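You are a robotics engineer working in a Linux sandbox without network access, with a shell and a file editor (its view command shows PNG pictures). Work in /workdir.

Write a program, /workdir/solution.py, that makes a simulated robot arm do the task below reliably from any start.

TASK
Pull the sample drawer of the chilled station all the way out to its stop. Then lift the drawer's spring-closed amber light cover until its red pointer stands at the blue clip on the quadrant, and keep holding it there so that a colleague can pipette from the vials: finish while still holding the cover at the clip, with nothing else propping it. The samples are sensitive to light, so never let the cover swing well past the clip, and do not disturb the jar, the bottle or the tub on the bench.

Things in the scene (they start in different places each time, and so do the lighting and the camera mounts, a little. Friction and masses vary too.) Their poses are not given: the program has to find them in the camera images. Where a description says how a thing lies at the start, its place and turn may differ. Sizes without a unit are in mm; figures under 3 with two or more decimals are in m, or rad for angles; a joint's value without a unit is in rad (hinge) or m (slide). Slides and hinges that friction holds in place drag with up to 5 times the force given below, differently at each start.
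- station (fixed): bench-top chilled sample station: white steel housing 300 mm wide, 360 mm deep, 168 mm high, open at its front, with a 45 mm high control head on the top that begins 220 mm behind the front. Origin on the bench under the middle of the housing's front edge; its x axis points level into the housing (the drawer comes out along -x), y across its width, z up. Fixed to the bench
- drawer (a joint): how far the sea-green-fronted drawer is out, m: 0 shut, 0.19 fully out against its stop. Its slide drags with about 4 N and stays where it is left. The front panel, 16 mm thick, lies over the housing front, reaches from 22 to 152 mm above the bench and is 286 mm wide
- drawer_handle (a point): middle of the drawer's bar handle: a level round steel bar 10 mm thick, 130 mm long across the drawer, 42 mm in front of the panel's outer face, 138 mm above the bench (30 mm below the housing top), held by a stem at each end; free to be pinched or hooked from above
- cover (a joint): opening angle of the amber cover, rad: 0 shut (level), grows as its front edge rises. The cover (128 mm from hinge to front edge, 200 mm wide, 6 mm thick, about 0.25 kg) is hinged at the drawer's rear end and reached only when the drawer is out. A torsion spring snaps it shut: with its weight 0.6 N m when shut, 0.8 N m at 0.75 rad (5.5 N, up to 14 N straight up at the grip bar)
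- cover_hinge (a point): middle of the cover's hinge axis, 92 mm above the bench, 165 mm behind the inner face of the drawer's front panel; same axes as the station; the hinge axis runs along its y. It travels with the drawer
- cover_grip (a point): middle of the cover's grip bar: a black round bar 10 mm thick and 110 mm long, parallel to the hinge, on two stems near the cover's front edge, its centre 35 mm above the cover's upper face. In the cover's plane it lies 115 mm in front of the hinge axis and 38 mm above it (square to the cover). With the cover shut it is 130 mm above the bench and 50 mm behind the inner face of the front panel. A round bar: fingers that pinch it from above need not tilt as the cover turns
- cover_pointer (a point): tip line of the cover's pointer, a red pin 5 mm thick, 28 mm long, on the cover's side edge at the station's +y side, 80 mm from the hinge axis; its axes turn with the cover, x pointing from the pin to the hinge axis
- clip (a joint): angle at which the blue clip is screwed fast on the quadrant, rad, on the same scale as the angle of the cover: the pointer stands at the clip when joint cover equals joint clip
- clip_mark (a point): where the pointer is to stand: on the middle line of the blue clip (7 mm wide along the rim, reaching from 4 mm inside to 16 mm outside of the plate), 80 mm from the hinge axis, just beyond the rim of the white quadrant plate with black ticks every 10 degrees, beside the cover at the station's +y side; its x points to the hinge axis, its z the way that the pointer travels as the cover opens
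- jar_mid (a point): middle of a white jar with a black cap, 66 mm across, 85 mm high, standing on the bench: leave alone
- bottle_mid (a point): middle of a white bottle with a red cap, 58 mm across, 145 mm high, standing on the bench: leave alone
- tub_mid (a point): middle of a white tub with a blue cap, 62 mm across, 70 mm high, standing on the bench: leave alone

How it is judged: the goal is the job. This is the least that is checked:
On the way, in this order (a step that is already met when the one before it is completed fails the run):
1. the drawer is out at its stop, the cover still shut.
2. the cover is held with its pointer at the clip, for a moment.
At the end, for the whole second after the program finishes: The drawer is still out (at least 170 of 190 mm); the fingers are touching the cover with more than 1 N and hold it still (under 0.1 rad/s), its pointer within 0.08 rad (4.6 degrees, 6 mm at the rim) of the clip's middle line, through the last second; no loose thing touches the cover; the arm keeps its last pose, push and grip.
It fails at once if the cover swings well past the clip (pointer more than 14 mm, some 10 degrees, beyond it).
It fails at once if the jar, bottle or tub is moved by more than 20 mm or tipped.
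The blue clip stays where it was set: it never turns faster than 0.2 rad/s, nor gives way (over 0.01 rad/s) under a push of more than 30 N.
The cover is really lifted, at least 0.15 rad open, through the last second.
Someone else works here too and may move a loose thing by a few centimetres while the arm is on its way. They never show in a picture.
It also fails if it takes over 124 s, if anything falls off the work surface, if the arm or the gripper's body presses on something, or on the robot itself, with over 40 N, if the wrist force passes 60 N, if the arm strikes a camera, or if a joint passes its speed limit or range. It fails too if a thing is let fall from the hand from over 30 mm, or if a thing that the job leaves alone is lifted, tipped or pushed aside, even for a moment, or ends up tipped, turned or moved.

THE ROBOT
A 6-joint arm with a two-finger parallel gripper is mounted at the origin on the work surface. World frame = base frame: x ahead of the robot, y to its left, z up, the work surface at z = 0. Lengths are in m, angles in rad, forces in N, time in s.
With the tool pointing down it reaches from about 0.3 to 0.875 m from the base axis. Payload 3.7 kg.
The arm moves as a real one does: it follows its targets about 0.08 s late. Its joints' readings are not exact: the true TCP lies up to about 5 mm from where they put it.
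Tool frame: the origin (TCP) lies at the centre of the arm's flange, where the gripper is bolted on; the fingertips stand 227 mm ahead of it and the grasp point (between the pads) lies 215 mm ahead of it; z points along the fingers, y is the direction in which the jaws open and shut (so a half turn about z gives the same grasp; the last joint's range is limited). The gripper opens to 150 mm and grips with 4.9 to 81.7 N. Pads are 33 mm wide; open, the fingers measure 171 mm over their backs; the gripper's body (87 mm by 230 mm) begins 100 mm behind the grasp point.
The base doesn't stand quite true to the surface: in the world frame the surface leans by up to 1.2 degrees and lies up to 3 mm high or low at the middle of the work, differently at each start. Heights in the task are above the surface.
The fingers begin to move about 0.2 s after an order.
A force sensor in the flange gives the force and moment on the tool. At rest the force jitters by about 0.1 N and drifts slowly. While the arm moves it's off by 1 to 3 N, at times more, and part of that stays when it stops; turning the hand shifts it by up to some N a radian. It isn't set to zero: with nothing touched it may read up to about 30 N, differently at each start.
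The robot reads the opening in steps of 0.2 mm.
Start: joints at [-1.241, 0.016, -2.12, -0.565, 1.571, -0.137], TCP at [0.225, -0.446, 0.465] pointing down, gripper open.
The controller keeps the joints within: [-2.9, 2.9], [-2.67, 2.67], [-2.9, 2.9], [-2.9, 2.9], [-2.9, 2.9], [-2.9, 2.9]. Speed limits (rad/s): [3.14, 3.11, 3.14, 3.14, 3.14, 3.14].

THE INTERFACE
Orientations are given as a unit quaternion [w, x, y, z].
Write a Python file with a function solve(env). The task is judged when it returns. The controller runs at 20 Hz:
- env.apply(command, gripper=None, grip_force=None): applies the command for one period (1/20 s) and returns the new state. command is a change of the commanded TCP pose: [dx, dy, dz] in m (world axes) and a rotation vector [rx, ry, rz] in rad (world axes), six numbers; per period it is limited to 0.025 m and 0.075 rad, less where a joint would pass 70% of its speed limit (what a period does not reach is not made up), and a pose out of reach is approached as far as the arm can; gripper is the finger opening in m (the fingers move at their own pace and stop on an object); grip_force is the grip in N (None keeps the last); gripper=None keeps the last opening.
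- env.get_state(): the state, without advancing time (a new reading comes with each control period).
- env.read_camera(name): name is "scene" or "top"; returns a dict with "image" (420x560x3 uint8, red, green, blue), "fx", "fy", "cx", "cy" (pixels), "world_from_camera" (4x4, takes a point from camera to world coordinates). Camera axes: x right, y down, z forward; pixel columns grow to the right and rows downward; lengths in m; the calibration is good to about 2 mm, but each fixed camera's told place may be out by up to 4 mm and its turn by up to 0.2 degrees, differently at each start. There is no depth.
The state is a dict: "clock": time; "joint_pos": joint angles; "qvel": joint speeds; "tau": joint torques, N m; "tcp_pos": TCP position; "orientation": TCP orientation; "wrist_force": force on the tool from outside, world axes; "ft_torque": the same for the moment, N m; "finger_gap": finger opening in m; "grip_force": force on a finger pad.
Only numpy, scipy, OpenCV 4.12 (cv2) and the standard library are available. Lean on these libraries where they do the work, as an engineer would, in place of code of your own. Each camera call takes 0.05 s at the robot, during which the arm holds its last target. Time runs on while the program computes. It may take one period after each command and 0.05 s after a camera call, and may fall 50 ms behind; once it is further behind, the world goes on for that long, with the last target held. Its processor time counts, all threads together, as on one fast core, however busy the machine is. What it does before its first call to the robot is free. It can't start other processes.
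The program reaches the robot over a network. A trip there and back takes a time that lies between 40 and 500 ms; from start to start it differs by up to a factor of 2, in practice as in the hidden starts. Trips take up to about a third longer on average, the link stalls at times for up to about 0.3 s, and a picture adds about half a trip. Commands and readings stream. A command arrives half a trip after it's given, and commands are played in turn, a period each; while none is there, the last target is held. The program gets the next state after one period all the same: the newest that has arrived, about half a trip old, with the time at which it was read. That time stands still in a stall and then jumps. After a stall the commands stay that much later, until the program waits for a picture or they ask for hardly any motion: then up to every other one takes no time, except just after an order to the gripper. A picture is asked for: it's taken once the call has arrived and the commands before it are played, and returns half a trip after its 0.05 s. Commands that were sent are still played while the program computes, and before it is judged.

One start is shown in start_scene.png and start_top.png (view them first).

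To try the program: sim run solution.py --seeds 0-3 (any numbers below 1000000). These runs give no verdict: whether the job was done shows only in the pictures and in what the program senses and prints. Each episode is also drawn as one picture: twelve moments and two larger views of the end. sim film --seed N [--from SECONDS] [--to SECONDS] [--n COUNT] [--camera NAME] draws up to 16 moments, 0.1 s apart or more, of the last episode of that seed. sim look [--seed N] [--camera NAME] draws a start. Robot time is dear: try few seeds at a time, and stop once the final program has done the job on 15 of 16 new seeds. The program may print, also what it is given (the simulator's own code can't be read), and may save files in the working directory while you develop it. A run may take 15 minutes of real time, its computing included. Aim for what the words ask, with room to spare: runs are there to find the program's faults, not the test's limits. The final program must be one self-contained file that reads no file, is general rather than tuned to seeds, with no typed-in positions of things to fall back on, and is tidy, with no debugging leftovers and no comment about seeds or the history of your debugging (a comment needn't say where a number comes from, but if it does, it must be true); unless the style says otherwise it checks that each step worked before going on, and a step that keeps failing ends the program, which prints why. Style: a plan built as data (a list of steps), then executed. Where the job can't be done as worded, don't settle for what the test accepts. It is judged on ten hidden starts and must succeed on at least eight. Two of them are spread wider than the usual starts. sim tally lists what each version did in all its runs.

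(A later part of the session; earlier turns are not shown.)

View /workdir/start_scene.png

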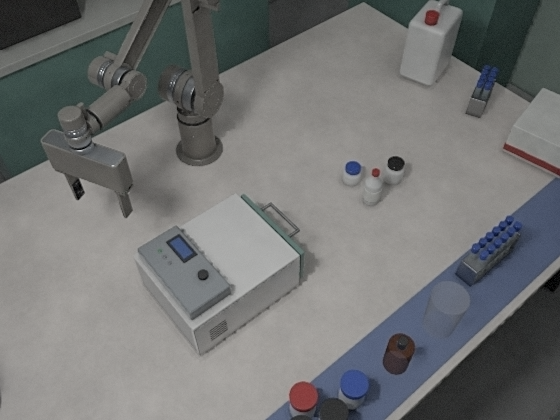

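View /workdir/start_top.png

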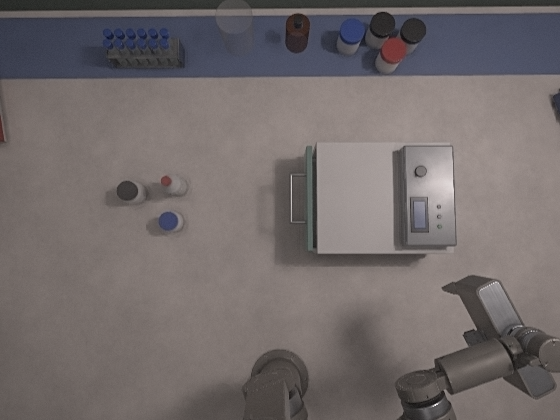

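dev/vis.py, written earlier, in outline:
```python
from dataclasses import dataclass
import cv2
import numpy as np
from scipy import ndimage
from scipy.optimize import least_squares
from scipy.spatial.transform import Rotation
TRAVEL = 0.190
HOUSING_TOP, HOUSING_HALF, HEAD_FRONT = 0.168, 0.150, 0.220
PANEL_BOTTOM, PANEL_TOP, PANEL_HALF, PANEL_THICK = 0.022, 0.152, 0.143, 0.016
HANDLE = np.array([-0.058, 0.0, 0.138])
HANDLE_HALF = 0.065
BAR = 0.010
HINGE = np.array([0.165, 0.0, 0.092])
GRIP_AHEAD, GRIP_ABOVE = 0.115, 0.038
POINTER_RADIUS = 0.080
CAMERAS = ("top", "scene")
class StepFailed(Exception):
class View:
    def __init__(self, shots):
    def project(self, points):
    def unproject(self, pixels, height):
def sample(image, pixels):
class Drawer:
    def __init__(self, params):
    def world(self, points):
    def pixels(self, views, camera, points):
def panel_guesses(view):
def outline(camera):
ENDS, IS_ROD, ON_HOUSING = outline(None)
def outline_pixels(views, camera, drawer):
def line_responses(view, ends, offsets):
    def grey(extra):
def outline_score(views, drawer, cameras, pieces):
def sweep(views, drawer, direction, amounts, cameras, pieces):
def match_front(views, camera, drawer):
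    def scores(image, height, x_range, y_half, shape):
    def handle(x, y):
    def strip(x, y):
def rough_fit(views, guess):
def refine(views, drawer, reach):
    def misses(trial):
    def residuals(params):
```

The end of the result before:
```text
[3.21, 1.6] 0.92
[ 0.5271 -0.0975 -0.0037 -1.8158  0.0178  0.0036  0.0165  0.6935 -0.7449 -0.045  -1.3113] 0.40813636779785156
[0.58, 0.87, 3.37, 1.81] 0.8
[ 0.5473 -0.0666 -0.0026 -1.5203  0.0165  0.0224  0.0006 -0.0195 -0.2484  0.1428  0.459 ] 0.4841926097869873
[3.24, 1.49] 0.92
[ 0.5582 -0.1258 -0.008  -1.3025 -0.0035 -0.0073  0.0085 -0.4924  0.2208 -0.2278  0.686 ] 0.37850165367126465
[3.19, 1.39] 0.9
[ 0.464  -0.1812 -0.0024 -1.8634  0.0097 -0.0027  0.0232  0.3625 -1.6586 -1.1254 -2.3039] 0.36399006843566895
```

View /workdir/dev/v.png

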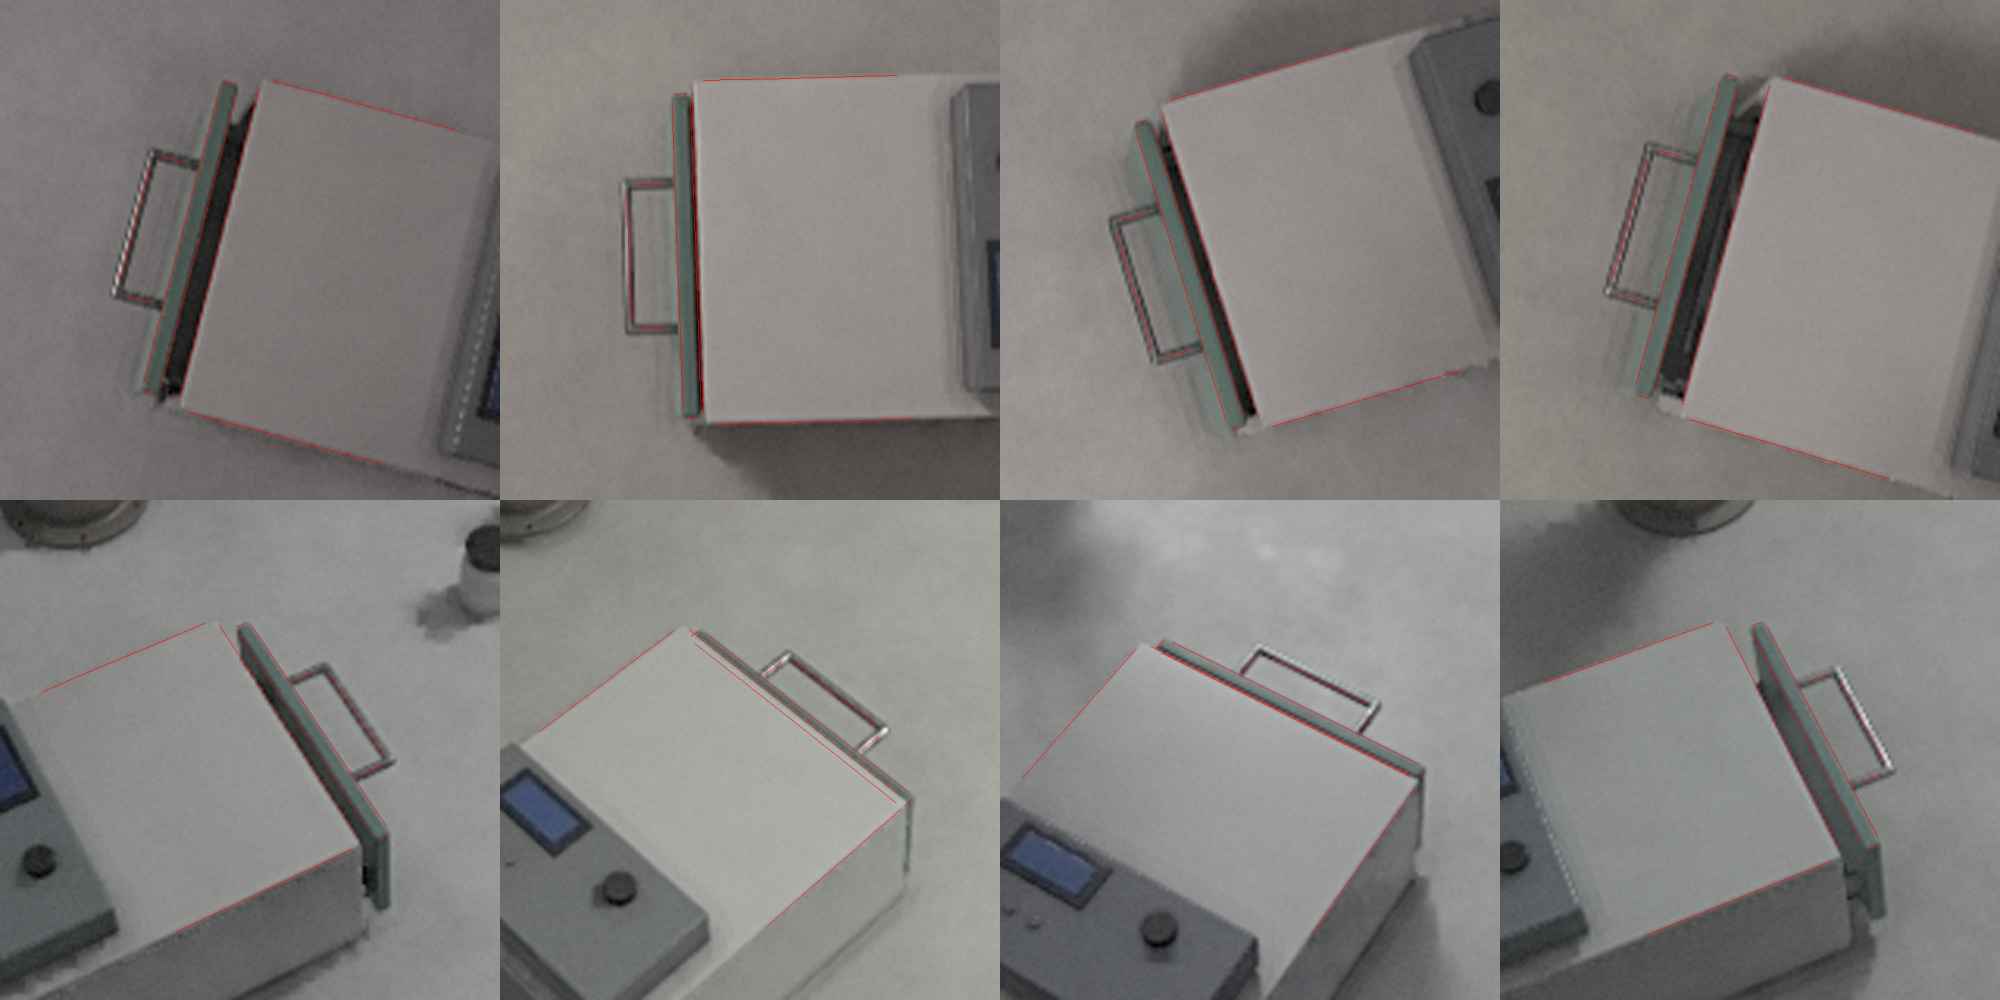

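```bash
cd /workdir; sed -i '/print(\[round/d' dev/vis.py; cat > dev/arm.py <<'E'


PERIOD = 0.05
GRASP_AHEAD = 0.215


class Arm:
    """Streams commands and keeps track of the commanded grasp point and hand turn."""

    def __init__(self, env):
        self.env = env
        self.state = env.get_state()
        self.point, self.turn = self.measured()

    def measured(self):
        turn = Rotation.from_quat(self.state["orientation"], scalar_first=True)
        return self.state["tcp_pos"] + turn.apply([0, 0, GRASP_AHEAD]), turn

    def send(self, point, turn=None, **gripper):
        turn = self.turn if turn is None else turn
        reach = [0, 0, GRASP_AHEAD]
        step = point - turn.apply(reach) - self.point + self.turn.apply(reach)
        self.state = self.env.apply(np.r_[step, (turn * self.turn.inv()).as_rotvec()], **gripper)
        self.point, self.turn = np.array(point), turn
        LOG.append((self.point, self.measured()[0], self.state))

    def wait(self, seconds):
        for _ in range(round(seconds / PERIOD)):
            self.send(self.point)

    def move(self, goal, turn=None, speed=0.2):
        start, start_turn = self.point, self.turn
        swing = np.zeros(3) if turn is None else (turn * start_turn.inv()).as_rotvec()
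        seconds = max(np.linalg.norm(goal - start) / speed, np.linalg.norm(swing) / 0.6, 0.4)
        for share in eased(seconds):
            self.send(start + share * (goal - start), Rotation.from_rotvec(share * swing) * start_turn)


def eased(seconds):
    return (1 - np.cos(np.linspace(0, np.pi, int(seconds / PERIOD) + 2)[1:])) / 2

LOG=[]
def solve(env):
    import pickle
    arm=Arm(env);rec={}
    def look(k,n=1):
        rec[k]={c:[env.read_camera(c) for _ in range(n)] for c in CAMERAS}
        return {c:View(rec[k][c]) for c in CAMERAS}
    D=find_drawer(look('start'));print(D.params.round(4))
    X=D.axes[:,0]
    turn=Rotation.from_matrix(np.c_[D.axes[:,1],X,-D.axes[:,2]])
    arm.send(arm.point,gripper=0.036,grip_force=20)
    arm.move(arm.point+[0,0,0.06]);arm.move(D.world(HANDLE+[0,0,.16]),turn)
    arm.move(D.world(HANDLE+[0,0,.04]));arm.move(D.world(HANDLE+[0,0,-.004]),speed=.03);arm.wait(1)
    f0=arm.state['wrist_force'];rec['i0']=len(LOG)
    arm.send(arm.point,gripper=0.0);arm.wait(1.5)
    arm.move(arm.point-X*(TRAVEL-D.out-0.010),speed=.04);arm.wait(.5)
    for i in range(150):
        arm.send(arm.point-X*0.003*PERIOD)
        if (arm.state['wrist_force']-f0)@X>26:break
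    arm.wait(1);arm.move(arm.point+X*.002)
    arm.send(arm.point,gripper=0.036);arm.wait(1.2);rec['i1']=len(LOG)
    arm.move(arm.point+[0,0,.16]);arm.move(Rotation.from_rotvec([0,0,.6]).apply(arm.point));arm.wait(.3)
    v=look('open',3)
    rec['log']=LOG;rec['D']=D.params
    pickle.dump(rec,open('/workdir/dev/e_%d.pkl'%(v['top'].eye[0]*1e5),'wb'))
    print(find_drawer(v).params.round(4))
E
cat dev/vis.py dev/arm.py > dev/exp1.py; sim run dev/exp1.py --seeds 0-1
cat > dev/t2.py <<'E'
import sys,glob,pickle,time;sys.path.insert(0,'dev')
from vis import *
np.set_printoptions(precision=1,suppress=True,linewidth=200)
rows=[]
for f in sorted(glob.glob('dev/e_*.pkl')):
    r=pickle.load(open(f,'rb'));D=Drawer(r['D']);L=r['log'];f0=L[r['i0']][2]['wrist_force'];print(f)
    for p,m,s in L[r['i0']-3:r['i1']:4]:
        print('%.2f'%s['clock'],(p-D.world(HANDLE))@D.axes*1e3,(m-D.world(HANDLE))@D.axes*1e3,(s['wrist_force']-f0)@D.axes,'%.1f %.1f'%(s['finger_gap']*1e3,s['grip_force']))
    v={c:View(r['open'][c]) for c in CAMERAS};q=[]
    for c in CAMERAS:
        o=(D.pixels(v,c,[-.08,0,.12])-70).astype(int);S=6
        q.append(cv2.resize(v[c].rgb[o[1]:o[1]+140,o[0]:o[0]+140,::-1]*1.4,None,fx=S,fy=S,interpolation=cv2.INTER_CUBIC))
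    rows.append(np.hstack(q))
cv2.imwrite('dev/v.png',np.vstack(rows).clip(0,255).astype(np.uint8))
E
python3 dev/t2.py
```

View /workdir/dev/v.png

```text
seed 0: ran (31.13 s, 0.38 s of it while the program computed)
  peaks (forces smoothed over 0.04 s; joint_speed as a share of its limit): {'wrist_N': 47.68, 'joint_speed': 0.35}
  printed:
    [ 0.464  -0.1812 -0.0024 -1.8634  0.0095 -0.0026  0.0233  0.3684 -1.6687
     -1.135  -2.3213]
    [ 5.1230e-01 -2.2900e-02 -1.7000e-03 -1.8634e+00  7.9000e-03 -1.0000e-04
      1.8880e-01  3.4120e-01 -1.5480e+00 -1.1086e+00 -2.2953e+00]
seed 1: ran (29.87 s, 0.46 s of it while the program computed)
  peaks (forces smoothed over 0.04 s; joint_speed as a share of its limit): {'wrist_N': 42.52, 'joint_speed': 0.36}
  printed:
    [ 0.5582 -0.1259 -0.008  -1.3026 -0.0036 -0.0075  0.0085 -0.4961  0.2276
     -0.2245  0.6841]
    [ 0.5092  0.0496 -0.0063 -1.3028  0.0045 -0.0117  0.1887 -0.519   0.2423
     -0.1528  0.4544]
seed 0 drawn, picture: /workdir/pics/film_6_0.png
seed 1 drawn, picture: /workdir/pics/film_6_1.png
2 run
dev/e_38135.pkl
7.16 [ 0. -0. -4.] [ 0.2  0.5 -3.3] [-0.   0.1  0.2] 35.9 0.0
7.38 [ 0. -0. -4.] [ 0.2  0.5 -3.3] [-0.1  0.5  0.1] 35.9 0.0
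7.57 [ 0. -0. -4.] [ 0.2  0.5 -3.3] [0.1 0.2 0.3] 35.9 0.0
7.78 [ 0. -0. -4.] [ 0.2  0.5 -3.3] [0.  0.1 0.2] 35.9 0.0
7.93 [ 0. -0. -4.] [ 0.2  0.5 -3.3] [-0.   0.3  0. ] 35.9 0.0
8.18 [ 0. -0. -4.] [ 0.2  0.5 -3.3] [0.2 0.3 0.2] 25.1 0.0
8.38 [ 0. -0. -4.] [-0.1  0.5 -3.3] [-0.3  1.   0.8] 9.7 20.0
8.57 [ 0. -0. -4.] [-0.1  0.5 -3.3] [-0.8  1.   1.1] 9.7 20.0
8.72 [ 0. -0. -4.] [-0.1  0.5 -3.3] [-0.9  1.1  1.1] 9.7 20.0
8.98 [-0.6 -0.  -4. ] [-0.1  0.5 -3.3] [-0.8  0.9  1.2] 9.7 20.0
9.18 [-3. -0. -4.] [-0.1  0.5 -3.3] [-0.8  0.9  1.2] 9.7 20.0
9.35 [-7.4 -0.  -4. ] [-0.1  0.5 -3.3] [-0.8  1.1  1. ] 9.7 20.0
9.55 [-13.5  -0.   -4. ] [-0.1  0.5 -3.3] [ 0.9  3.1 -1.2] 9.7 20.0
9.76 [-21.3  -0.   -4. ] [-0.2  0.5 -3.3] [ 8.7  8.8 -6.4] 9.7 20.0
9.97 [-30.6  -0.   -4. ] [-3.1  0.4 -3.3] [10.5  8.1 -6.1] 9.7 20.0
10.18 [-41.  -0.  -4.] [-8.7  0.4 -3.3] [ 9.6  7.4 -5.3] 9.7 20.0
10.37 [-52.4  -0.   -4. ] [-15.7   0.4  -3.3] [10.3  4.9 -3.9] 9.7 20.0
10.58 [-64.4  -0.   -4. ] [-25.2   0.3  -3.3] [ 9.9  3.  -2.1] 9.7 20.0
10.78 [-76.8  -0.   -4. ] [-34.8   0.2  -3.3] [10.3  0.6 -0.1] 9.7 20.0
10.96 [-89.2   0.   -4. ] [-45.    0.2  -3.3] [ 9.6 -0.   0.6] 9.7 20.0
11.18 [-101.4   -0.    -4. ] [-58.3   0.1  -3.3] [10.  -3.1  2.8] 9.7 20.0
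11.36 [-113.   -0.   -4.] [-68.3   0.   -3.3] [10.4 -4.7  4.9] 9.7 20.0
11.57 [-123.7   -0.    -4. ] [-81.   -0.   -3.3] [ 9.7 -6.2  7.5] 9.7 20.0
11.76 [-133.2   -0.    -4. ] [-92.4  -0.1  -3.3] [10.5 -8.   9.7] 9.7 20.0
11.97 [-141.4   -0.    -4. ] [-105.3   -0.2   -3.3] [10.3 -9.4 10.6] 9.7 20.0
12.18 [-148.   -0.   -4.] [-116.9   -0.2   -3.3] [  9.6 -11.1  12. ] 9.7 20.0
12.37 [-152.8   -0.    -4. ] [-126.3   -0.3   -3.3] [  9.4 -12.4  13.7] 9.7 20.0
12.57 [-155.7   -0.    -4. ] [-135.3   -0.3   -3.3] [  8.8 -13.   14.2] 9.7 20.0
12.78 [-156.7   -0.    -4. ] [-143.3   -0.4   -3.3] [  8.9 -13.5  15.1] 9.7 20.0
12.97 [-156.7   -0.    -4. ] [-148.7   -0.4   -3.3] [  9.9 -13.3  15.5] 9.7 20.0
13.17 [-156.7   -0.    -4. ] [-152.4   -0.4   -3.3] [  9.3 -14.3  15.8] 9.7 20.0
13.38 [-157.    0.   -4.] [-154.4   -0.5   -3.3] [  9.7 -14.4  15.4] 9.7 20.0
13.57 [-157.6    0.    -4. ] [-154.6   -0.5   -3.3] [  9.9 -14.7  15.4] 9.7 20.0
13.72 [-158.2    0.    -4. ] [-154.6   -0.5   -3.3] [  9.8 -14.9  15.5] 9.7 20.0
13.91 [-158.8    0.    -4. ] [-154.6   -0.5   -3.3] [  9.8 -14.8  15.7] 9.7 20.0
14.15 [-159.4    0.    -4. ] [-155.2   -0.5   -3.3] [  9.4 -15.2  15.7] 9.7 20.0
14.36 [-160.    0.   -4.] [-156.    -0.5   -3.3] [  9.7 -15.1  15.6] 9.7 20.0
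14.56 [-160.6    0.    -4. ] [-156.5   -0.5   -3.3] [ 10.1 -14.9  15.9] 9.7 20.0
14.78 [-161.2    0.    -4. ] [-157.1   -0.5   -3.3] [  9.8 -14.9  15.6] 9.7 20.0
14.95 [-161.8    0.    -4. ] [-157.8   -0.5   -3.3] [  9.7 -14.8  15.5] 9.7 20.0
15.18 [-162.4    0.    -4. ] [-158.5   -0.5   -3.3] [  9.8 -15.1  15.9] 9.7 20.0
15.38 [-163.    0.   -4.] [-159.    -0.5   -3.3] [ 10.  -14.7  15.8] 9.7 20.0
15.53 [-163.6    0.    -4. ] [-159.5   -0.5   -3.3] [ 10.2 -15.   15.7] 9.7 20.0
15.78 [-164.2    0.    -4. ] [-160.3   -0.5   -3.3] [  9.5 -14.4  15.7] 9.7 20.0
15.92 [-164.8    0.    -4. ] [-160.6   -0.5   -3.3] [  9.7 -14.9  15.8] 9.7 20.0
16.17 [-165.4    0.    -4. ] [-161.5   -0.5   -3.3] [  9.4 -14.9  15.9] 9.7 20.0
16.36 [-166.    0.   -4.] [-161.9   -0.5   -3.3] [  9.4 -15.   16.1] 9.7 20.0
16.57 [-166.6    0.    -4. ] [-162.7   -0.5   -3.3] [  9.3 -15.   16. ] 9.7 20.0
16.77 [-167.2    0.    -4. ] [-163.2   -0.5   -3.3] [  9.2 -15.1  15.9] 9.7 20.0
16.98 [-167.8    0.    -4. ] [-163.9   -0.5   -3.3] [  9.4 -14.6  16.2] 9.7 20.0
17.18 [-168.4    0.    -4. ] [-164.5   -0.5   -3.3] [  9.5 -15.1  16.2] 9.7 20.0
17.33 [-169.    0.   -4.] [-165.    -0.5   -3.3] [  9.6 -15.   16. ] 9.7 20.0
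17.57 [-169.6    0.    -4. ] [-165.1   -0.5   -3.3] [ 13.3 -16.8  17.8] 9.7 20.0
17.76 [-170.2    0.    -4. ] [-165.1   -0.5   -3.4] [ 15.1 -17.7  19. ] 9.7 20.0
17.98 [-170.8    0.    -4. ] [-165.2   -0.5   -3.4] [ 17.3 -19.6  21.2] 9.7 20.0
18.18 [-171.4    0.    -4. ] [-165.2   -0.4   -3.4] [ 20.3 -21.2  23.3] 9.7 19.9
18.38 [-172.    0.   -4.] [-165.2   -0.4   -3.4] [ 22.4 -22.9  25.3] 9.7 19.9
18.52 [-172.6    0.    -4. ] [-165.2   -0.4   -3.4] [ 24.2 -23.5  26.5] 9.7 19.9
18.78 [-173.1    0.    -4. ] [-165.2   -0.4   -3.5] [ 26.1 -24.1  26.7] 9.7 19.9
18.95 [-173.1    0.    -4. ] [-165.2   -0.3   -3.6] [ 27.9 -23.9  27. ] 9.7 19.9
19.18 [-173.1    0.    -4. ] [-165.2   -0.2   -3.7] [ 30.5 -23.8  27.4] 9.9 19.9
19.29 [-173.1    0.    -4. ] [-165.2   -0.2   -3.7] [ 31.3 -22.9  25.7] 9.9 19.9
19.56 [-173.1    0.    -4. ] [-165.2   -0.1   -3.7] [ 31.5 -23.4  26.9] 9.9 19.9
19.77 [-173.    0.   -4.] [-165.2   -0.1   -3.7] [ 31.5 -23.6  26.7] 9.9 19.9
19.97 [-171.9    0.    -4. ] [-165.2   -0.1   -3.7] [ 31.5 -23.3  26.9] 9.9 19.9
20.13 [-171.1    0.    -4. ] [-165.2   -0.1   -3.7] [ 31.4 -23.6  26.9] 9.9 19.9
20.30 [-171.1    0.    -4. ] [-165.2   -0.1   -3.7] [ 31.5 -23.5  27. ] 9.9 19.9
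20.56 [-171.1    0.    -4. ] [-165.2   -0.1   -3.7] [ 31.4 -23.5  26.9] 9.9 19.9
20.77 [-171.1    0.    -4. ] [-165.2   -0.1   -3.7] [ 27.2 -24.   27.1] 9.7 19.9
20.98 [-171.1    0.    -4. ] [-167.5   -0.2   -3.7] [6.1 1.8 0.9] 14.7 2.6
21.18 [-171.1    0.    -4. ] [-170.8   -0.2   -3.8] [0.5 0.5 0.3] 35.2 0.0
21.37 [-171.1    0.    -4. ] [-171.     0.1   -3.6] [0.4 0.4 0.5] 35.9 0.0
dev/e_38703.pkl
7.32 [ 0.  0. -4.] [ 0.1  0.2 -3.8] [-0.   0.1  0.1] 35.9 0.0
7.45 [ 0.  0. -4.] [ 0.1  0.2 -3.8] [-0.   0.1 -0.2] 35.9 0.0
7.72 [ 0.  0. -4.] [ 0.1  0.2 -3.8] [-0.1  0.   0.1] 35.9 0.0
7.90 [ 0.  0. -4.] [ 0.1  0.2 -3.8] [-0.1 -0.  -0.1] 35.9 0.0
8.08 [ 0.  0. -4.] [ 0.   0.2 -3.8] [0.1 0.1 0.1] 33.1 0.0
8.30 [ 0.  0. -4.] [ 1.2 -0.  -3.6] [ 3.1 -1.6  0.2] 9.7 20.1
8.51 [ 0.  0. -4.] [ 1.2 -0.  -3.6] [ 3.4 -1.9  0.2] 9.7 20.0
8.70 [ 0.  0. -4.] [ 1.2 -0.  -3.6] [ 3.4 -1.5  0.4] 9.7 20.0
8.92 [ 0.  0. -4.] [ 1.2 -0.  -3.6] [ 3.4 -1.5  0.3] 9.7 20.0
9.09 [-0.5  0.  -4. ] [ 1.2 -0.  -3.6] [ 3.5 -1.4  0.3] 9.7 20.0
9.32 [-2.8  0.  -4. ] [ 1.2 -0.  -3.6] [ 3.4 -1.5  0.3] 9.7 20.0
9.52 [-6.8  0.  -4. ] [ 1.2 -0.  -3.6] [ 3.9 -0.8  0.6] 9.7 20.0
9.69 [-12.6  -0.   -4. ] [ 1.1 -0.  -3.5] [11.7  4.6 -2.5] 9.7 20.0
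9.92 [-19.8   0.   -4. ] [-1.5 -0.  -3.5] [12.4  3.1 -2.5] 9.7 20.1
10.07 [-28.5   0.   -4. ] [-5.3 -0.1 -3.5] [13.1  3.7 -1.8] 9.7 20.1
10.30 [-38.4   0.   -4. ] [-12.4  -0.1  -3.5] [13.3  3.  -1.2] 9.7 20.1
10.51 [-49.4   0.   -4. ] [-20.5  -0.2  -3.4] [12.9  2.2  0.4] 9.7 20.1
10.70 [-61.   0.  -4.] [-29.3  -0.2  -3.4] [13.  -0.1  1.6] 9.7 20.1
10.87 [-73.3   0.   -4. ] [-37.8  -0.3  -3.3] [12.6 -1.3  3.2] 9.7 20.1
11.09 [-85.7  -0.   -4. ] [-50.2  -0.3  -3.2] [13.  -4.   5.2] 9.7 20.1
11.27 [-98.2   0.   -4. ] [-60.5  -0.4  -3.2] [13.3 -5.4  6.9] 9.7 20.1
11.51 [-110.4    0.    -4. ] [-75.1  -0.5  -3.1] [13.6 -7.9 10.1] 9.7 20.1
11.69 [-122.1    0.    -4. ] [-86.4  -0.5  -3. ] [ 13.2 -11.4  12.5] 9.7 20.1
11.90 [-133.1    0.    -4. ] [-99.2  -0.6  -2.9] [ 12.8 -13.6  16.7] 9.7 20.0
12.12 [-143.    0.   -4.] [-112.    -0.6   -2.9] [ 12.9 -16.1  19.1] 9.7 20.0
12.32 [-151.7    0.    -4. ] [-123.2   -0.7   -2.8] [ 13.3 -18.9  21.8] 9.7 20.0
12.52 [-158.9   -0.    -4. ] [-133.5   -0.7   -2.8] [ 12.3 -22.1  26.5] 9.7 20.0
12.72 [-164.7    0.    -4. ] [-142.7   -0.8   -2.7] [ 12.9 -24.6  28.2] 9.7 20.0
12.91 [-168.7    0.    -4. ] [-150.3   -0.8   -2.7] [ 13.  -25.3  29.5] 9.7 20.0
13.09 [-171.    0.   -4.] [-156.3   -0.8   -2.7] [ 12.5 -24.8  28.8] 9.7 20.0
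13.25 [-171.5    0.    -4. ] [-160.4   -0.8   -2.7] [ 12.3 -26.   31. ] 9.7 20.0
13.50 [-171.5    0.    -4. ] [-164.7   -0.7   -2.8] [ 12.2 -25.8  30.8] 9.6 19.8
13.71 [-171.5    0.    -4. ] [-166.1   -0.7   -2.8] [ 12.4 -25.6  30.1] 9.6 19.8
13.91 [-171.9    0.    -4. ] [-166.2   -0.7   -2.8] [ 12.5 -25.5  30. ] 9.6 19.8
14.09 [-172.5    0.    -4. ] [-166.2   -0.7   -2.8] [ 12.4 -25.7  30.2] 9.6 19.8
14.30 [-173.1    0.    -4. ] [-166.4   -0.7   -2.8] [ 12.6 -23.4  28. ] 9.6 19.8
14.47 [-173.7    0.    -4. ] [-166.9   -0.7   -2.8] [ 12.2 -25.8  29.7] 9.6 19.7
14.70 [-174.3    0.    -4. ] [-167.6   -0.7   -2.8] [ 12.3 -25.3  30. ] 9.6 19.7
14.91 [-174.9    0.    -4. ] [-168.1   -0.7   -2.8] [ 12.2 -25.2  29.2] 9.6 19.7
15.11 [-175.5    0.    -4. ] [-168.8   -0.7   -2.8] [ 12.9 -25.4  29.4] 9.6 19.7
15.30 [-176.1    0.    -4. ] [-169.4   -0.7   -2.8] [ 12.4 -25.8  29.3] 9.6 19.7
15.51 [-176.7    0.    -4. ] [-170.    -0.7   -2.8] [ 12.7 -25.5  29.8] 9.6 19.7
15.72 [-177.3    0.    -4. ] [-170.6   -0.7   -2.8] [ 12.8 -26.   29.6] 9.6 19.7
15.85 [-177.9    0.    -4. ] [-171.    -0.7   -2.8] [ 12.7 -26.3  29.9] 9.6 19.7
16.11 [-178.5    0.    -4. ] [-171.9   -0.7   -2.8] [ 13.1 -25.8  28.2] 9.6 19.6
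16.30 [-179.1    0.    -4. ] [-172.4   -0.7   -2.8] [ 12.5 -24.7  27.6] 9.6 19.6
16.51 [-179.7    0.    -4. ] [-173.    -0.7   -2.8] [ 12.8 -24.3  26.7] 9.6 19.6
16.68 [-180.3    0.    -4. ] [-173.5   -0.7   -2.9] [ 12.8 -25.8  29.3] 9.6 19.5
16.92 [-180.9    0.    -4. ] [-174.3   -0.7   -2.9] [ 12.7 -25.6  29.7] 9.6 19.4
17.10 [-181.5    0.    -4. ] [-174.9   -0.7   -2.9] [ 12.5 -25.2  28.8] 9.6 19.4
17.28 [-182.1    0.    -4. ] [-175.4   -0.7   -2.9] [ 12.5 -24.9  29.2] 9.6 19.4
17.51 [-182.7    0.    -4. ] [-176.1   -0.7   -2.9] [ 12.6 -25.1  28.8] 9.6 19.4
17.68 [-183.3    0.    -4. ] [-176.6   -0.7   -2.9] [ 12.3 -25.5  29. ] 9.6 19.4
17.92 [-183.9    0.    -4. ] [-177.3   -0.7   -2.9] [ 12.1 -24.9  29.6] 9.6 19.4
18.11 [-184.5    0.    -4. ] [-177.7   -0.7   -2.9] [ 14.3 -25.   28.7] 9.6 19.4
18.31 [-185.1    0.    -4. ] [-177.7   -0.7   -2.8] [ 16.6 -23.   26.2] 9.6 19.5
18.52 [-185.7    0.    -4. ] [-177.7   -0.7   -2.8] [ 18.8 -20.7  23.1] 9.6 19.6
18.69 [-186.3    0.    -4. ] [-177.8   -0.7   -2.8] [ 21.  -18.4  20.2] 9.6 19.6
18.90 [-186.9    0.    -4. ] [-177.8   -0.7   -2.8] [ 23.6 -16.1  17.3] 9.7 19.7
19.10 [-187.5    0.    -4. ] [-177.8   -0.8   -2.8] [ 25.6 -13.9  14.3] 9.7 19.8
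19.30 [-187.7    0.    -4. ] [-177.8   -0.8   -2.8] [ 28.9 -11.   10.4] 9.7 19.8
19.50 [-187.7    0.    -4. ] [-177.8   -0.8   -2.7] [31.2 -8.7  7.6] 9.7 19.9
19.71 [-187.7    0.    -4. ] [-177.8   -0.8   -2.7] [32.3 -7.5  6. ] 9.7 19.9
19.92 [-187.7    0.    -4. ] [-177.8   -0.8   -2.7] [32.3 -7.5  6.1] 9.7 19.9
20.10 [-187.7    0.    -4. ] [-177.8   -0.8   -2.7] [32.3 -7.5  5.7] 9.7 19.9
20.31 [-187.2    0.    -4. ] [-177.8   -0.8   -2.7] [32.3 -7.5  5.9] 9.7 19.9
20.46 [-185.9    0.    -4. ] [-177.8   -0.8   -2.7] [32.3 -7.5  6. ] 9.7 19.9
20.70 [-185.7    0.    -4. ] [-177.8   -0.8   -2.7] [32.3 -7.5  6. ] 9.7 19.9
20.92 [-185.7    0.    -4. ] [-177.8   -0.8   -2.7] [ 28.  -10.4   8.6] 9.7 19.9
21.12 [-185.7    0.    -4. ] [-177.8   -0.8   -2.7] [ 27.2 -11.6  10.1] 9.7 19.8
21.28 [-185.7    0.    -4. ] [-180.1   -0.5   -2.9] [10.2 -7.4  4.9] 14.7 5.1
21.49 [-185.7    0.    -4. ] [-185.6   -0.1   -3.8] [ 0.2 -1.  -0.2] 35.4 0.0
21.71 [-185.7    0.    -4. ] [-185.9   -0.2   -4. ] [ 0.3 -0.8 -0. ] 35.9 0.0
```

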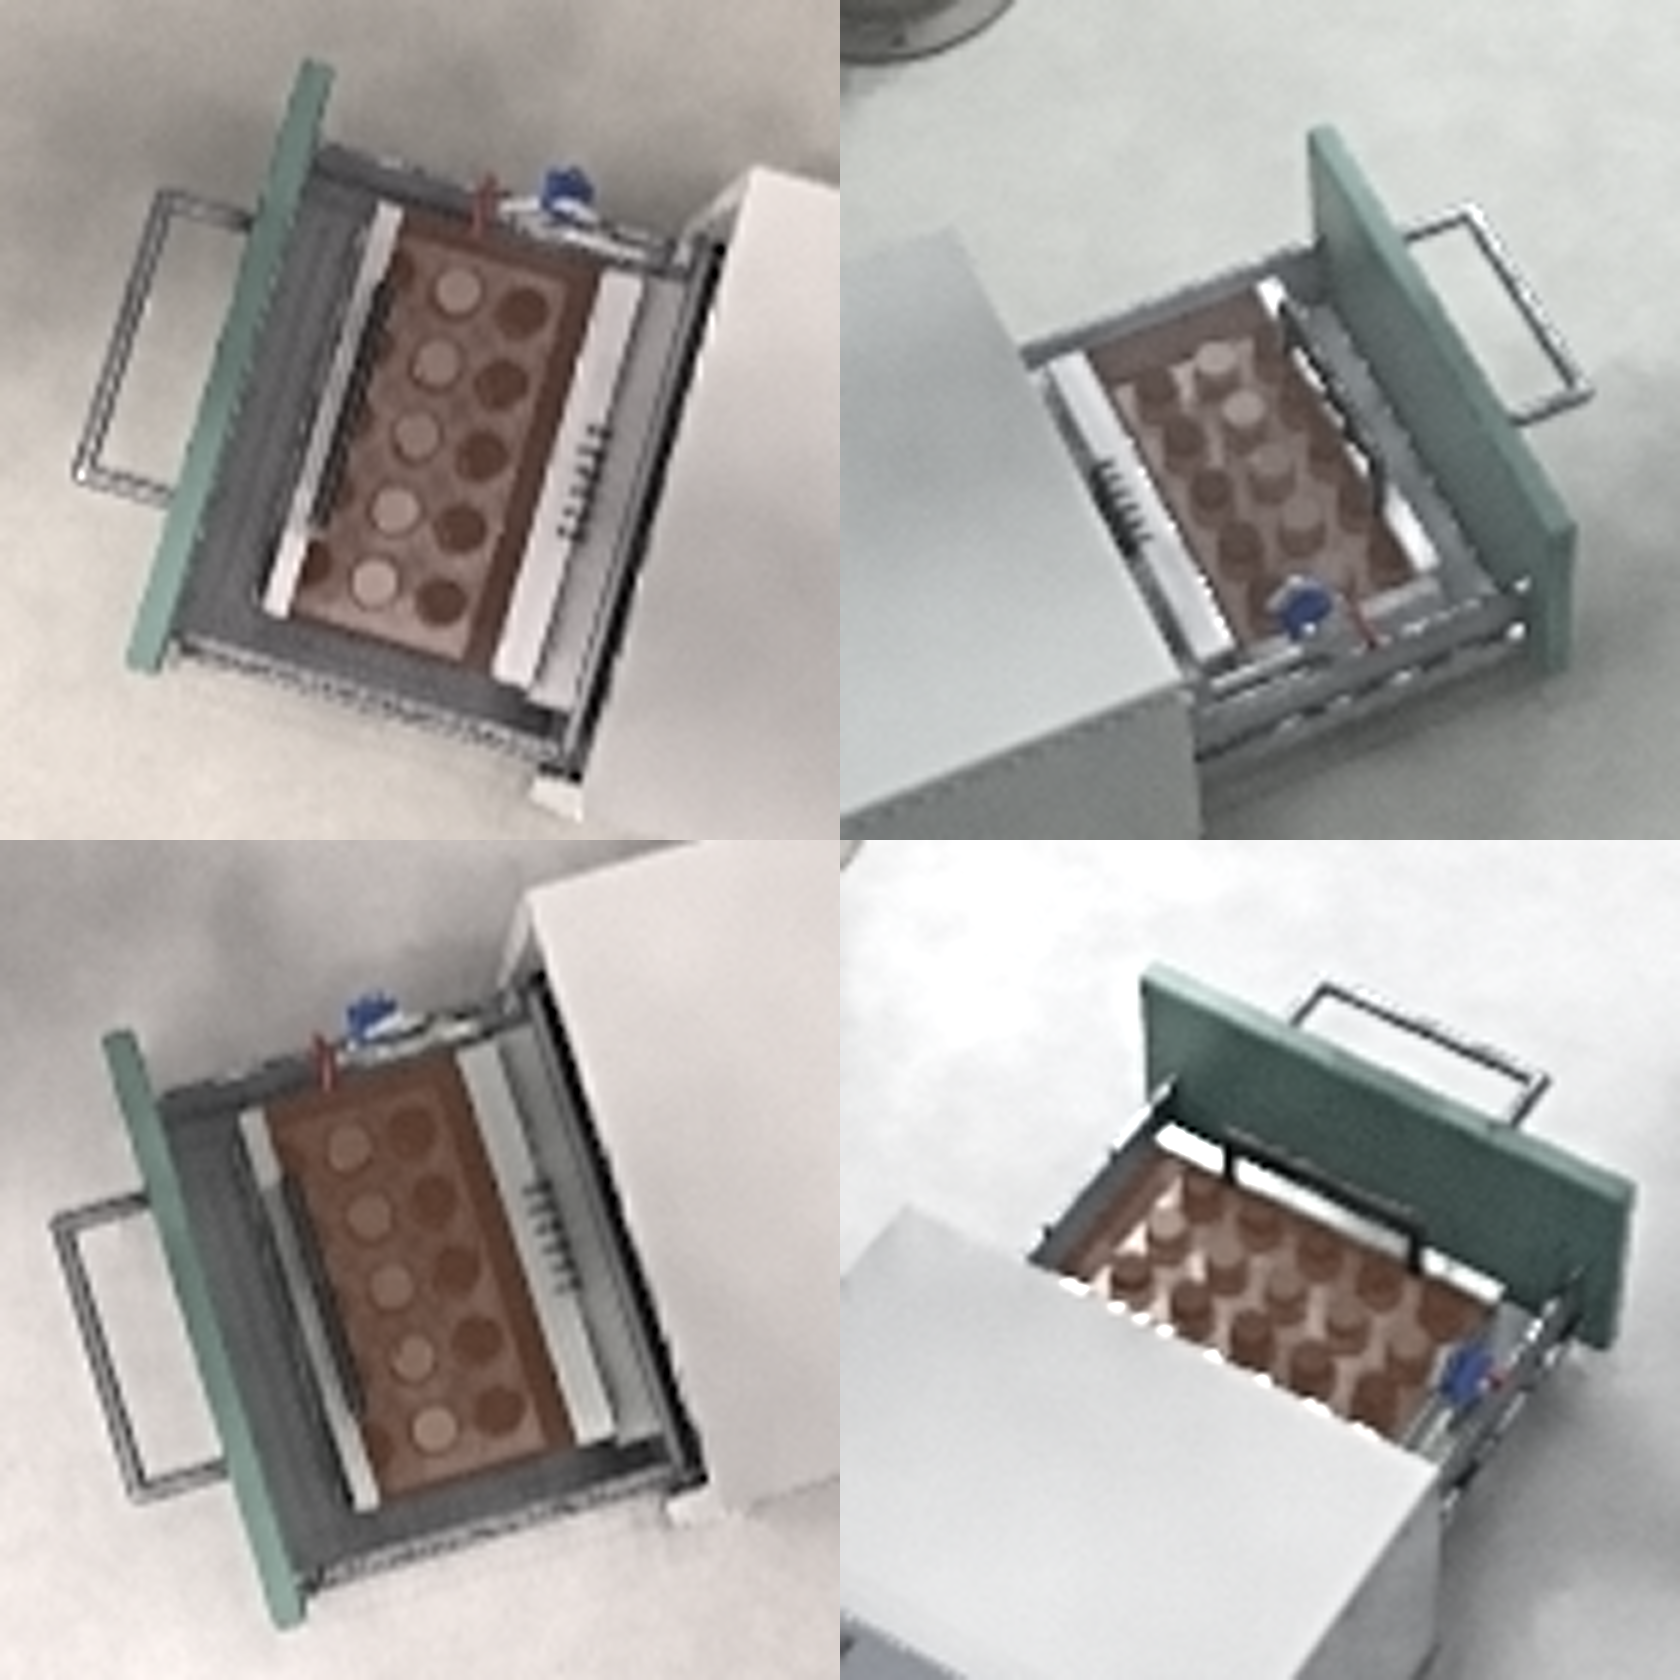

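```bash
cd /workdir; cat > dev/t3.py <<'E'
import sys,glob,pickle,time;sys.path.insert(0,'dev')
from vis import *
rows=[]
for f in sorted(glob.glob('dev/e_*.pkl')):
    r=pickle.load(open(f,'rb'))
    v={c:View(r['open'][c]) for c in CAMERAS};q=[];D=find_drawer(v)
    for c in CAMERAS:
        o=(D.pixels(v,c,[.11,.12,.13])-18).astype(int);S=13
        im=v[c].rgb[o[1]:o[1]+36,o[0]:o[0]+36,::-1]
        b=(im[...,0]-im[...,2])*2+128
        q+=[cv2.resize(x,None,fx=S,fy=S,interpolation=cv2.INTER_NEAREST) for x in(im*1.4,np.dstack([b]*3))]
    rows.append(np.hstack(q))
cv2.imwrite('dev/v.png',np.vstack(rows).clip(0,255).astype(np.uint8))
E
python3 dev/t3.py
```

View /workdir/dev/v.png

View /workdir/pics/film_6_0.png

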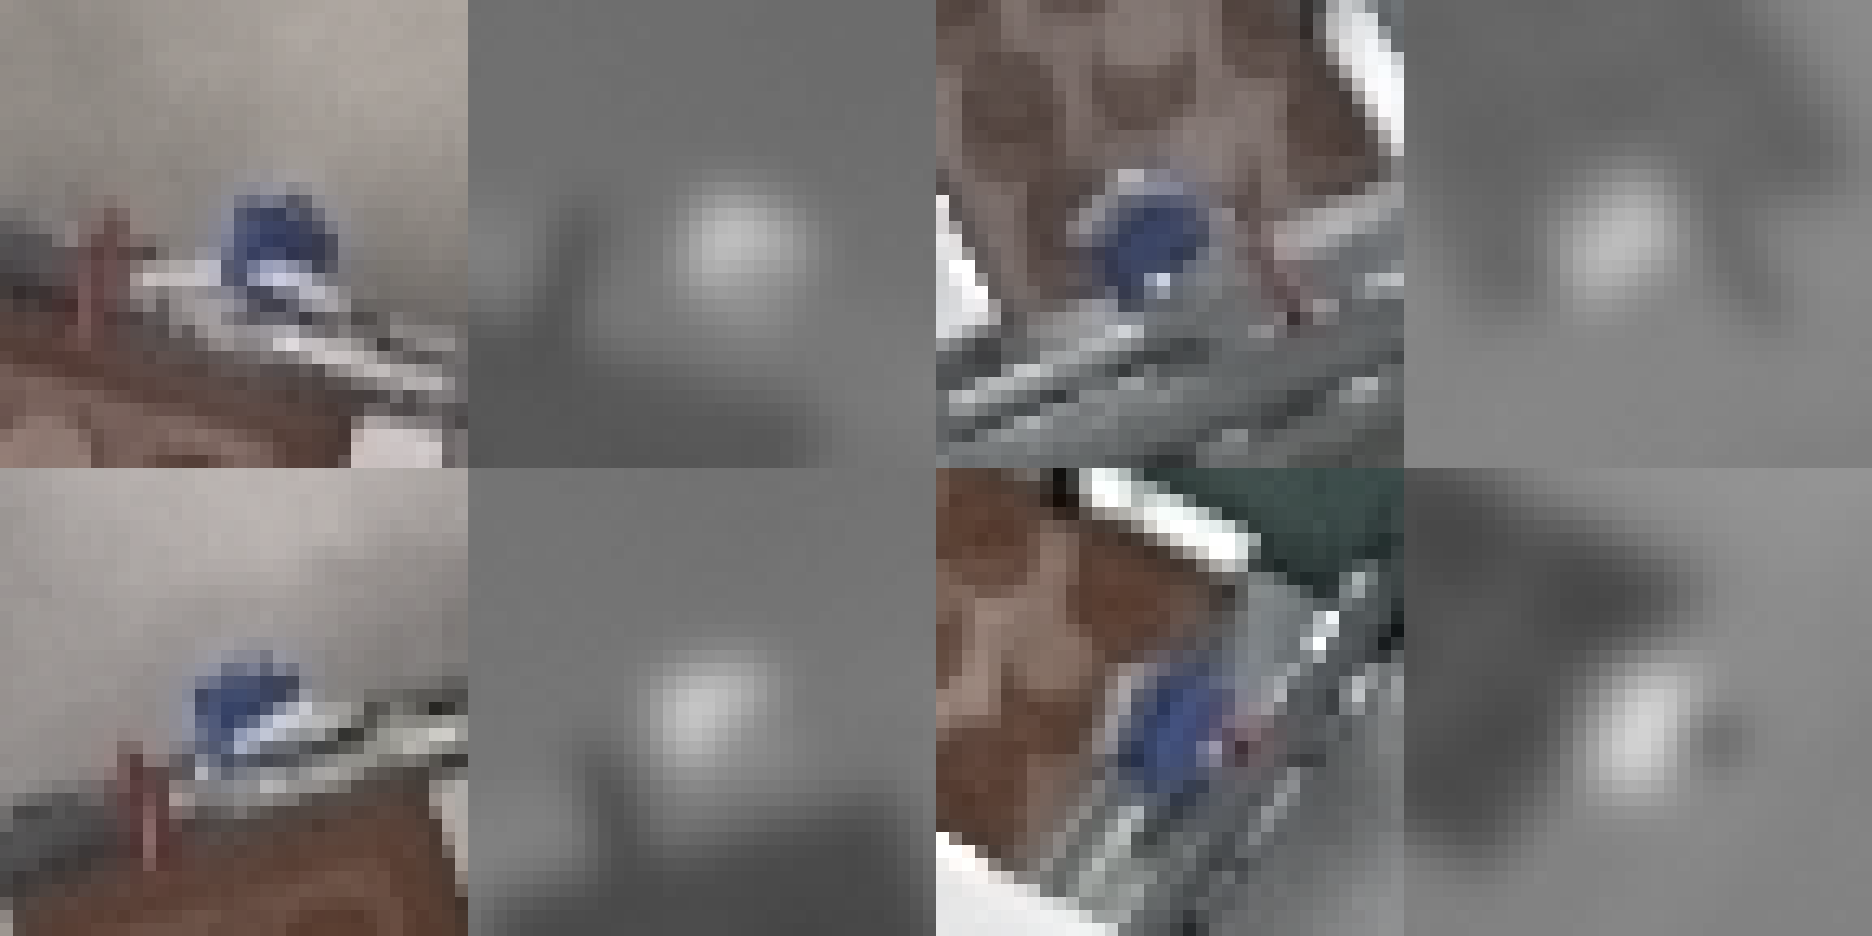

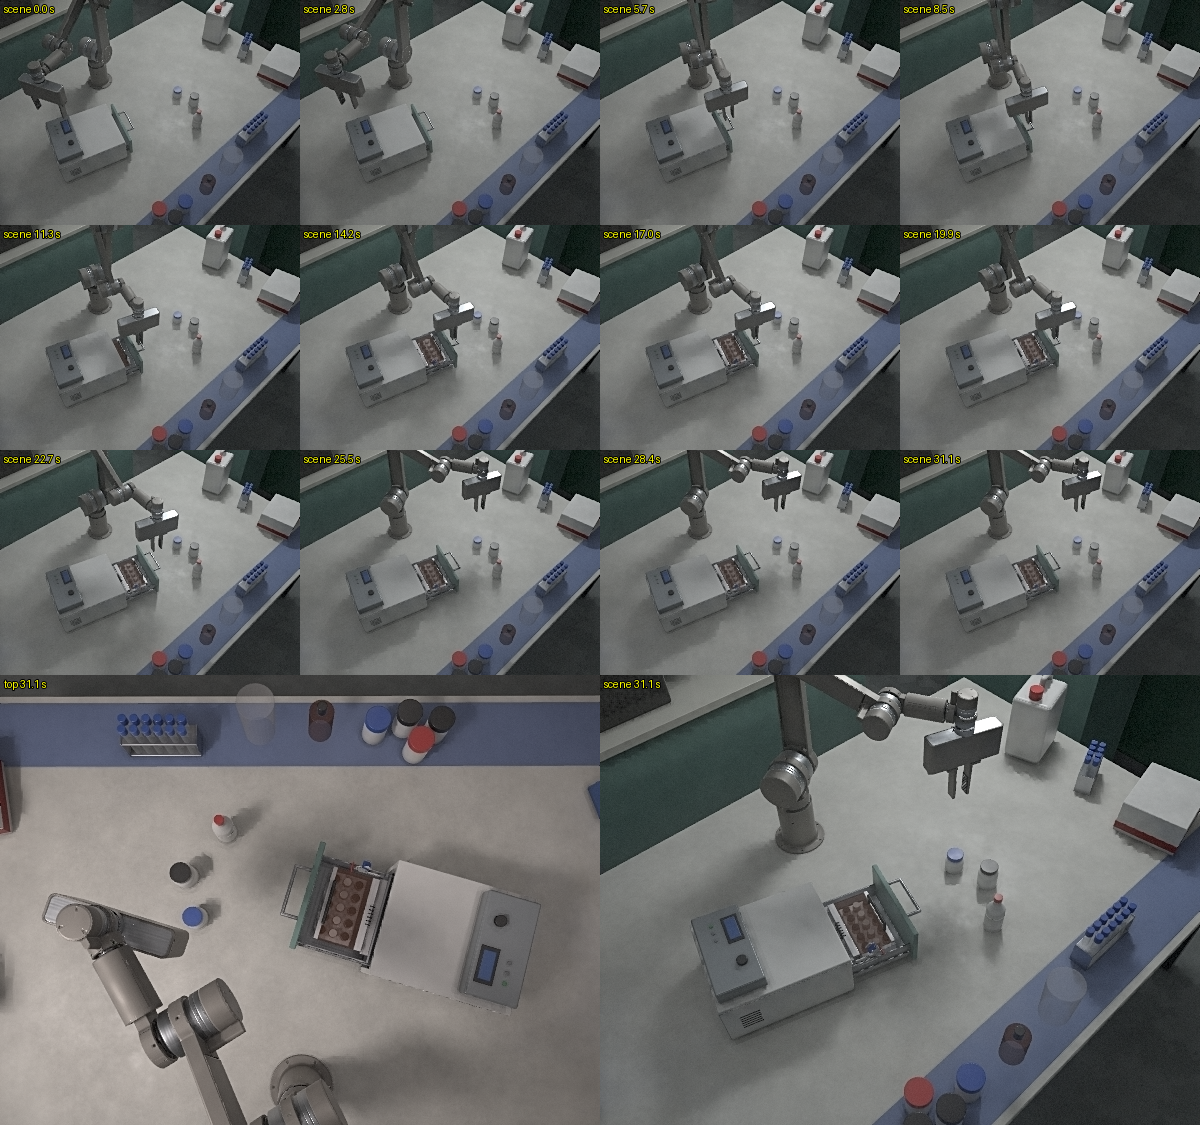

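```bash
cd /workdir; cat > dev/t4.py <<'E'
import sys,glob,pickle,time;sys.path.insert(0,'dev')
from vis import *
np.set_printoptions(precision=1,suppress=True,linewidth=200)
rows=[]
for f in sorted(glob.glob('dev/e_*.pkl')):
    r=pickle.load(open(f,'rb'))
    v={c:View(r['open'][c]) for c in CAMERAS};q=[];D=find_drawer(v);sp=[]
    for c in CAMERAS:
        w=D.pixels(v,c,[.3,0,.168]).astype(int);wh=v[c].rgb[w[1]-8:w[1]+8,w[0]-8:w[0]+8].mean((0,1));rgb=v[c].rgb/wh*100
        w=D.pixels(v,c,[.1,0,.095]).astype(int);print('white',wh,'amber',rgb[w[1]-5:w[1]+5,w[0]-5:w[0]+5].mean((0,1)))
        o=(D.pixels(v,c,[.11,.12,.13])-18).astype(int)
        im=rgb[o[1]:o[1]+36,o[0]:o[0]+36]
        b=im[...,2]-im[...,1]+.35*(im[...,0]-im[...,1]);print('blue',im.reshape(-1,3)[b.argmax()])
        sp.append(np.array(ndimage.center_of_mass((b-.4*b.max()).clip(0)))[::-1]+o)
    s=least_squares(lambda p:np.ravel([D.pixels(v,c,p) for c in CAMERAS])-np.ravel(sp),[.1,.1,.1]);p=s.x-HINGE
    print(p*1e3,np.hypot(p[0],p[2]),np.arctan2(p[2],-p[0]),s.fun)
    g=np.arange(600)*.0002
    X,Y=np.meshgrid(g+.06,.17-g)
    for c,P in(('top',np.dstack([X,Y,0*X+.092])),('top',np.dstack([X,Y,0*X+s.x[2]])),('scene',np.dstack([X,0*X+s.x[1],Y+.02]))):
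        im=cv2.remap(v[c].rgb[...,::-1]*1.4,D.pixels(v,c,P).astype(np.float32),None,cv2.INTER_LANCZOS4)
        im[::50,::4]=(0,255,0);im[::4,::50]=(0,255,0);q.append(im)
    rows.append(np.hstack(q))
cv2.imwrite('dev/v.png',np.vstack(rows).clip(0,255).astype(np.uint8))
E
python3 dev/t4.py
```

View /workdir/dev/v.png

```text
white [136.7 131.7 129.4] amber [60.4 50.6 47.5]
blue [35.1 40.8 60.5]
white [124.4 126.8 126.6] amber [65.3 56.8 54.3]
blue [34.  38.9 57.4]
[-49.3 119.8  44.4] 0.06635300413753607 0.7323141682177576 [ 0.3  0.2  0.4 -0. ]
white [159.4 153.8 151.3] amber [48.8 38.4 33.4]
blue [24.9 31.2 48.9]
white [160.8 161.2 161.6] amber [57.1 47.4 42.7]
blue [30.3 35.2 54.3]
[-55.9 121.3  32. ] 0.06444475062039239 0.5201706661786456 [ 0.5  0.4  0.6 -0.1]
```

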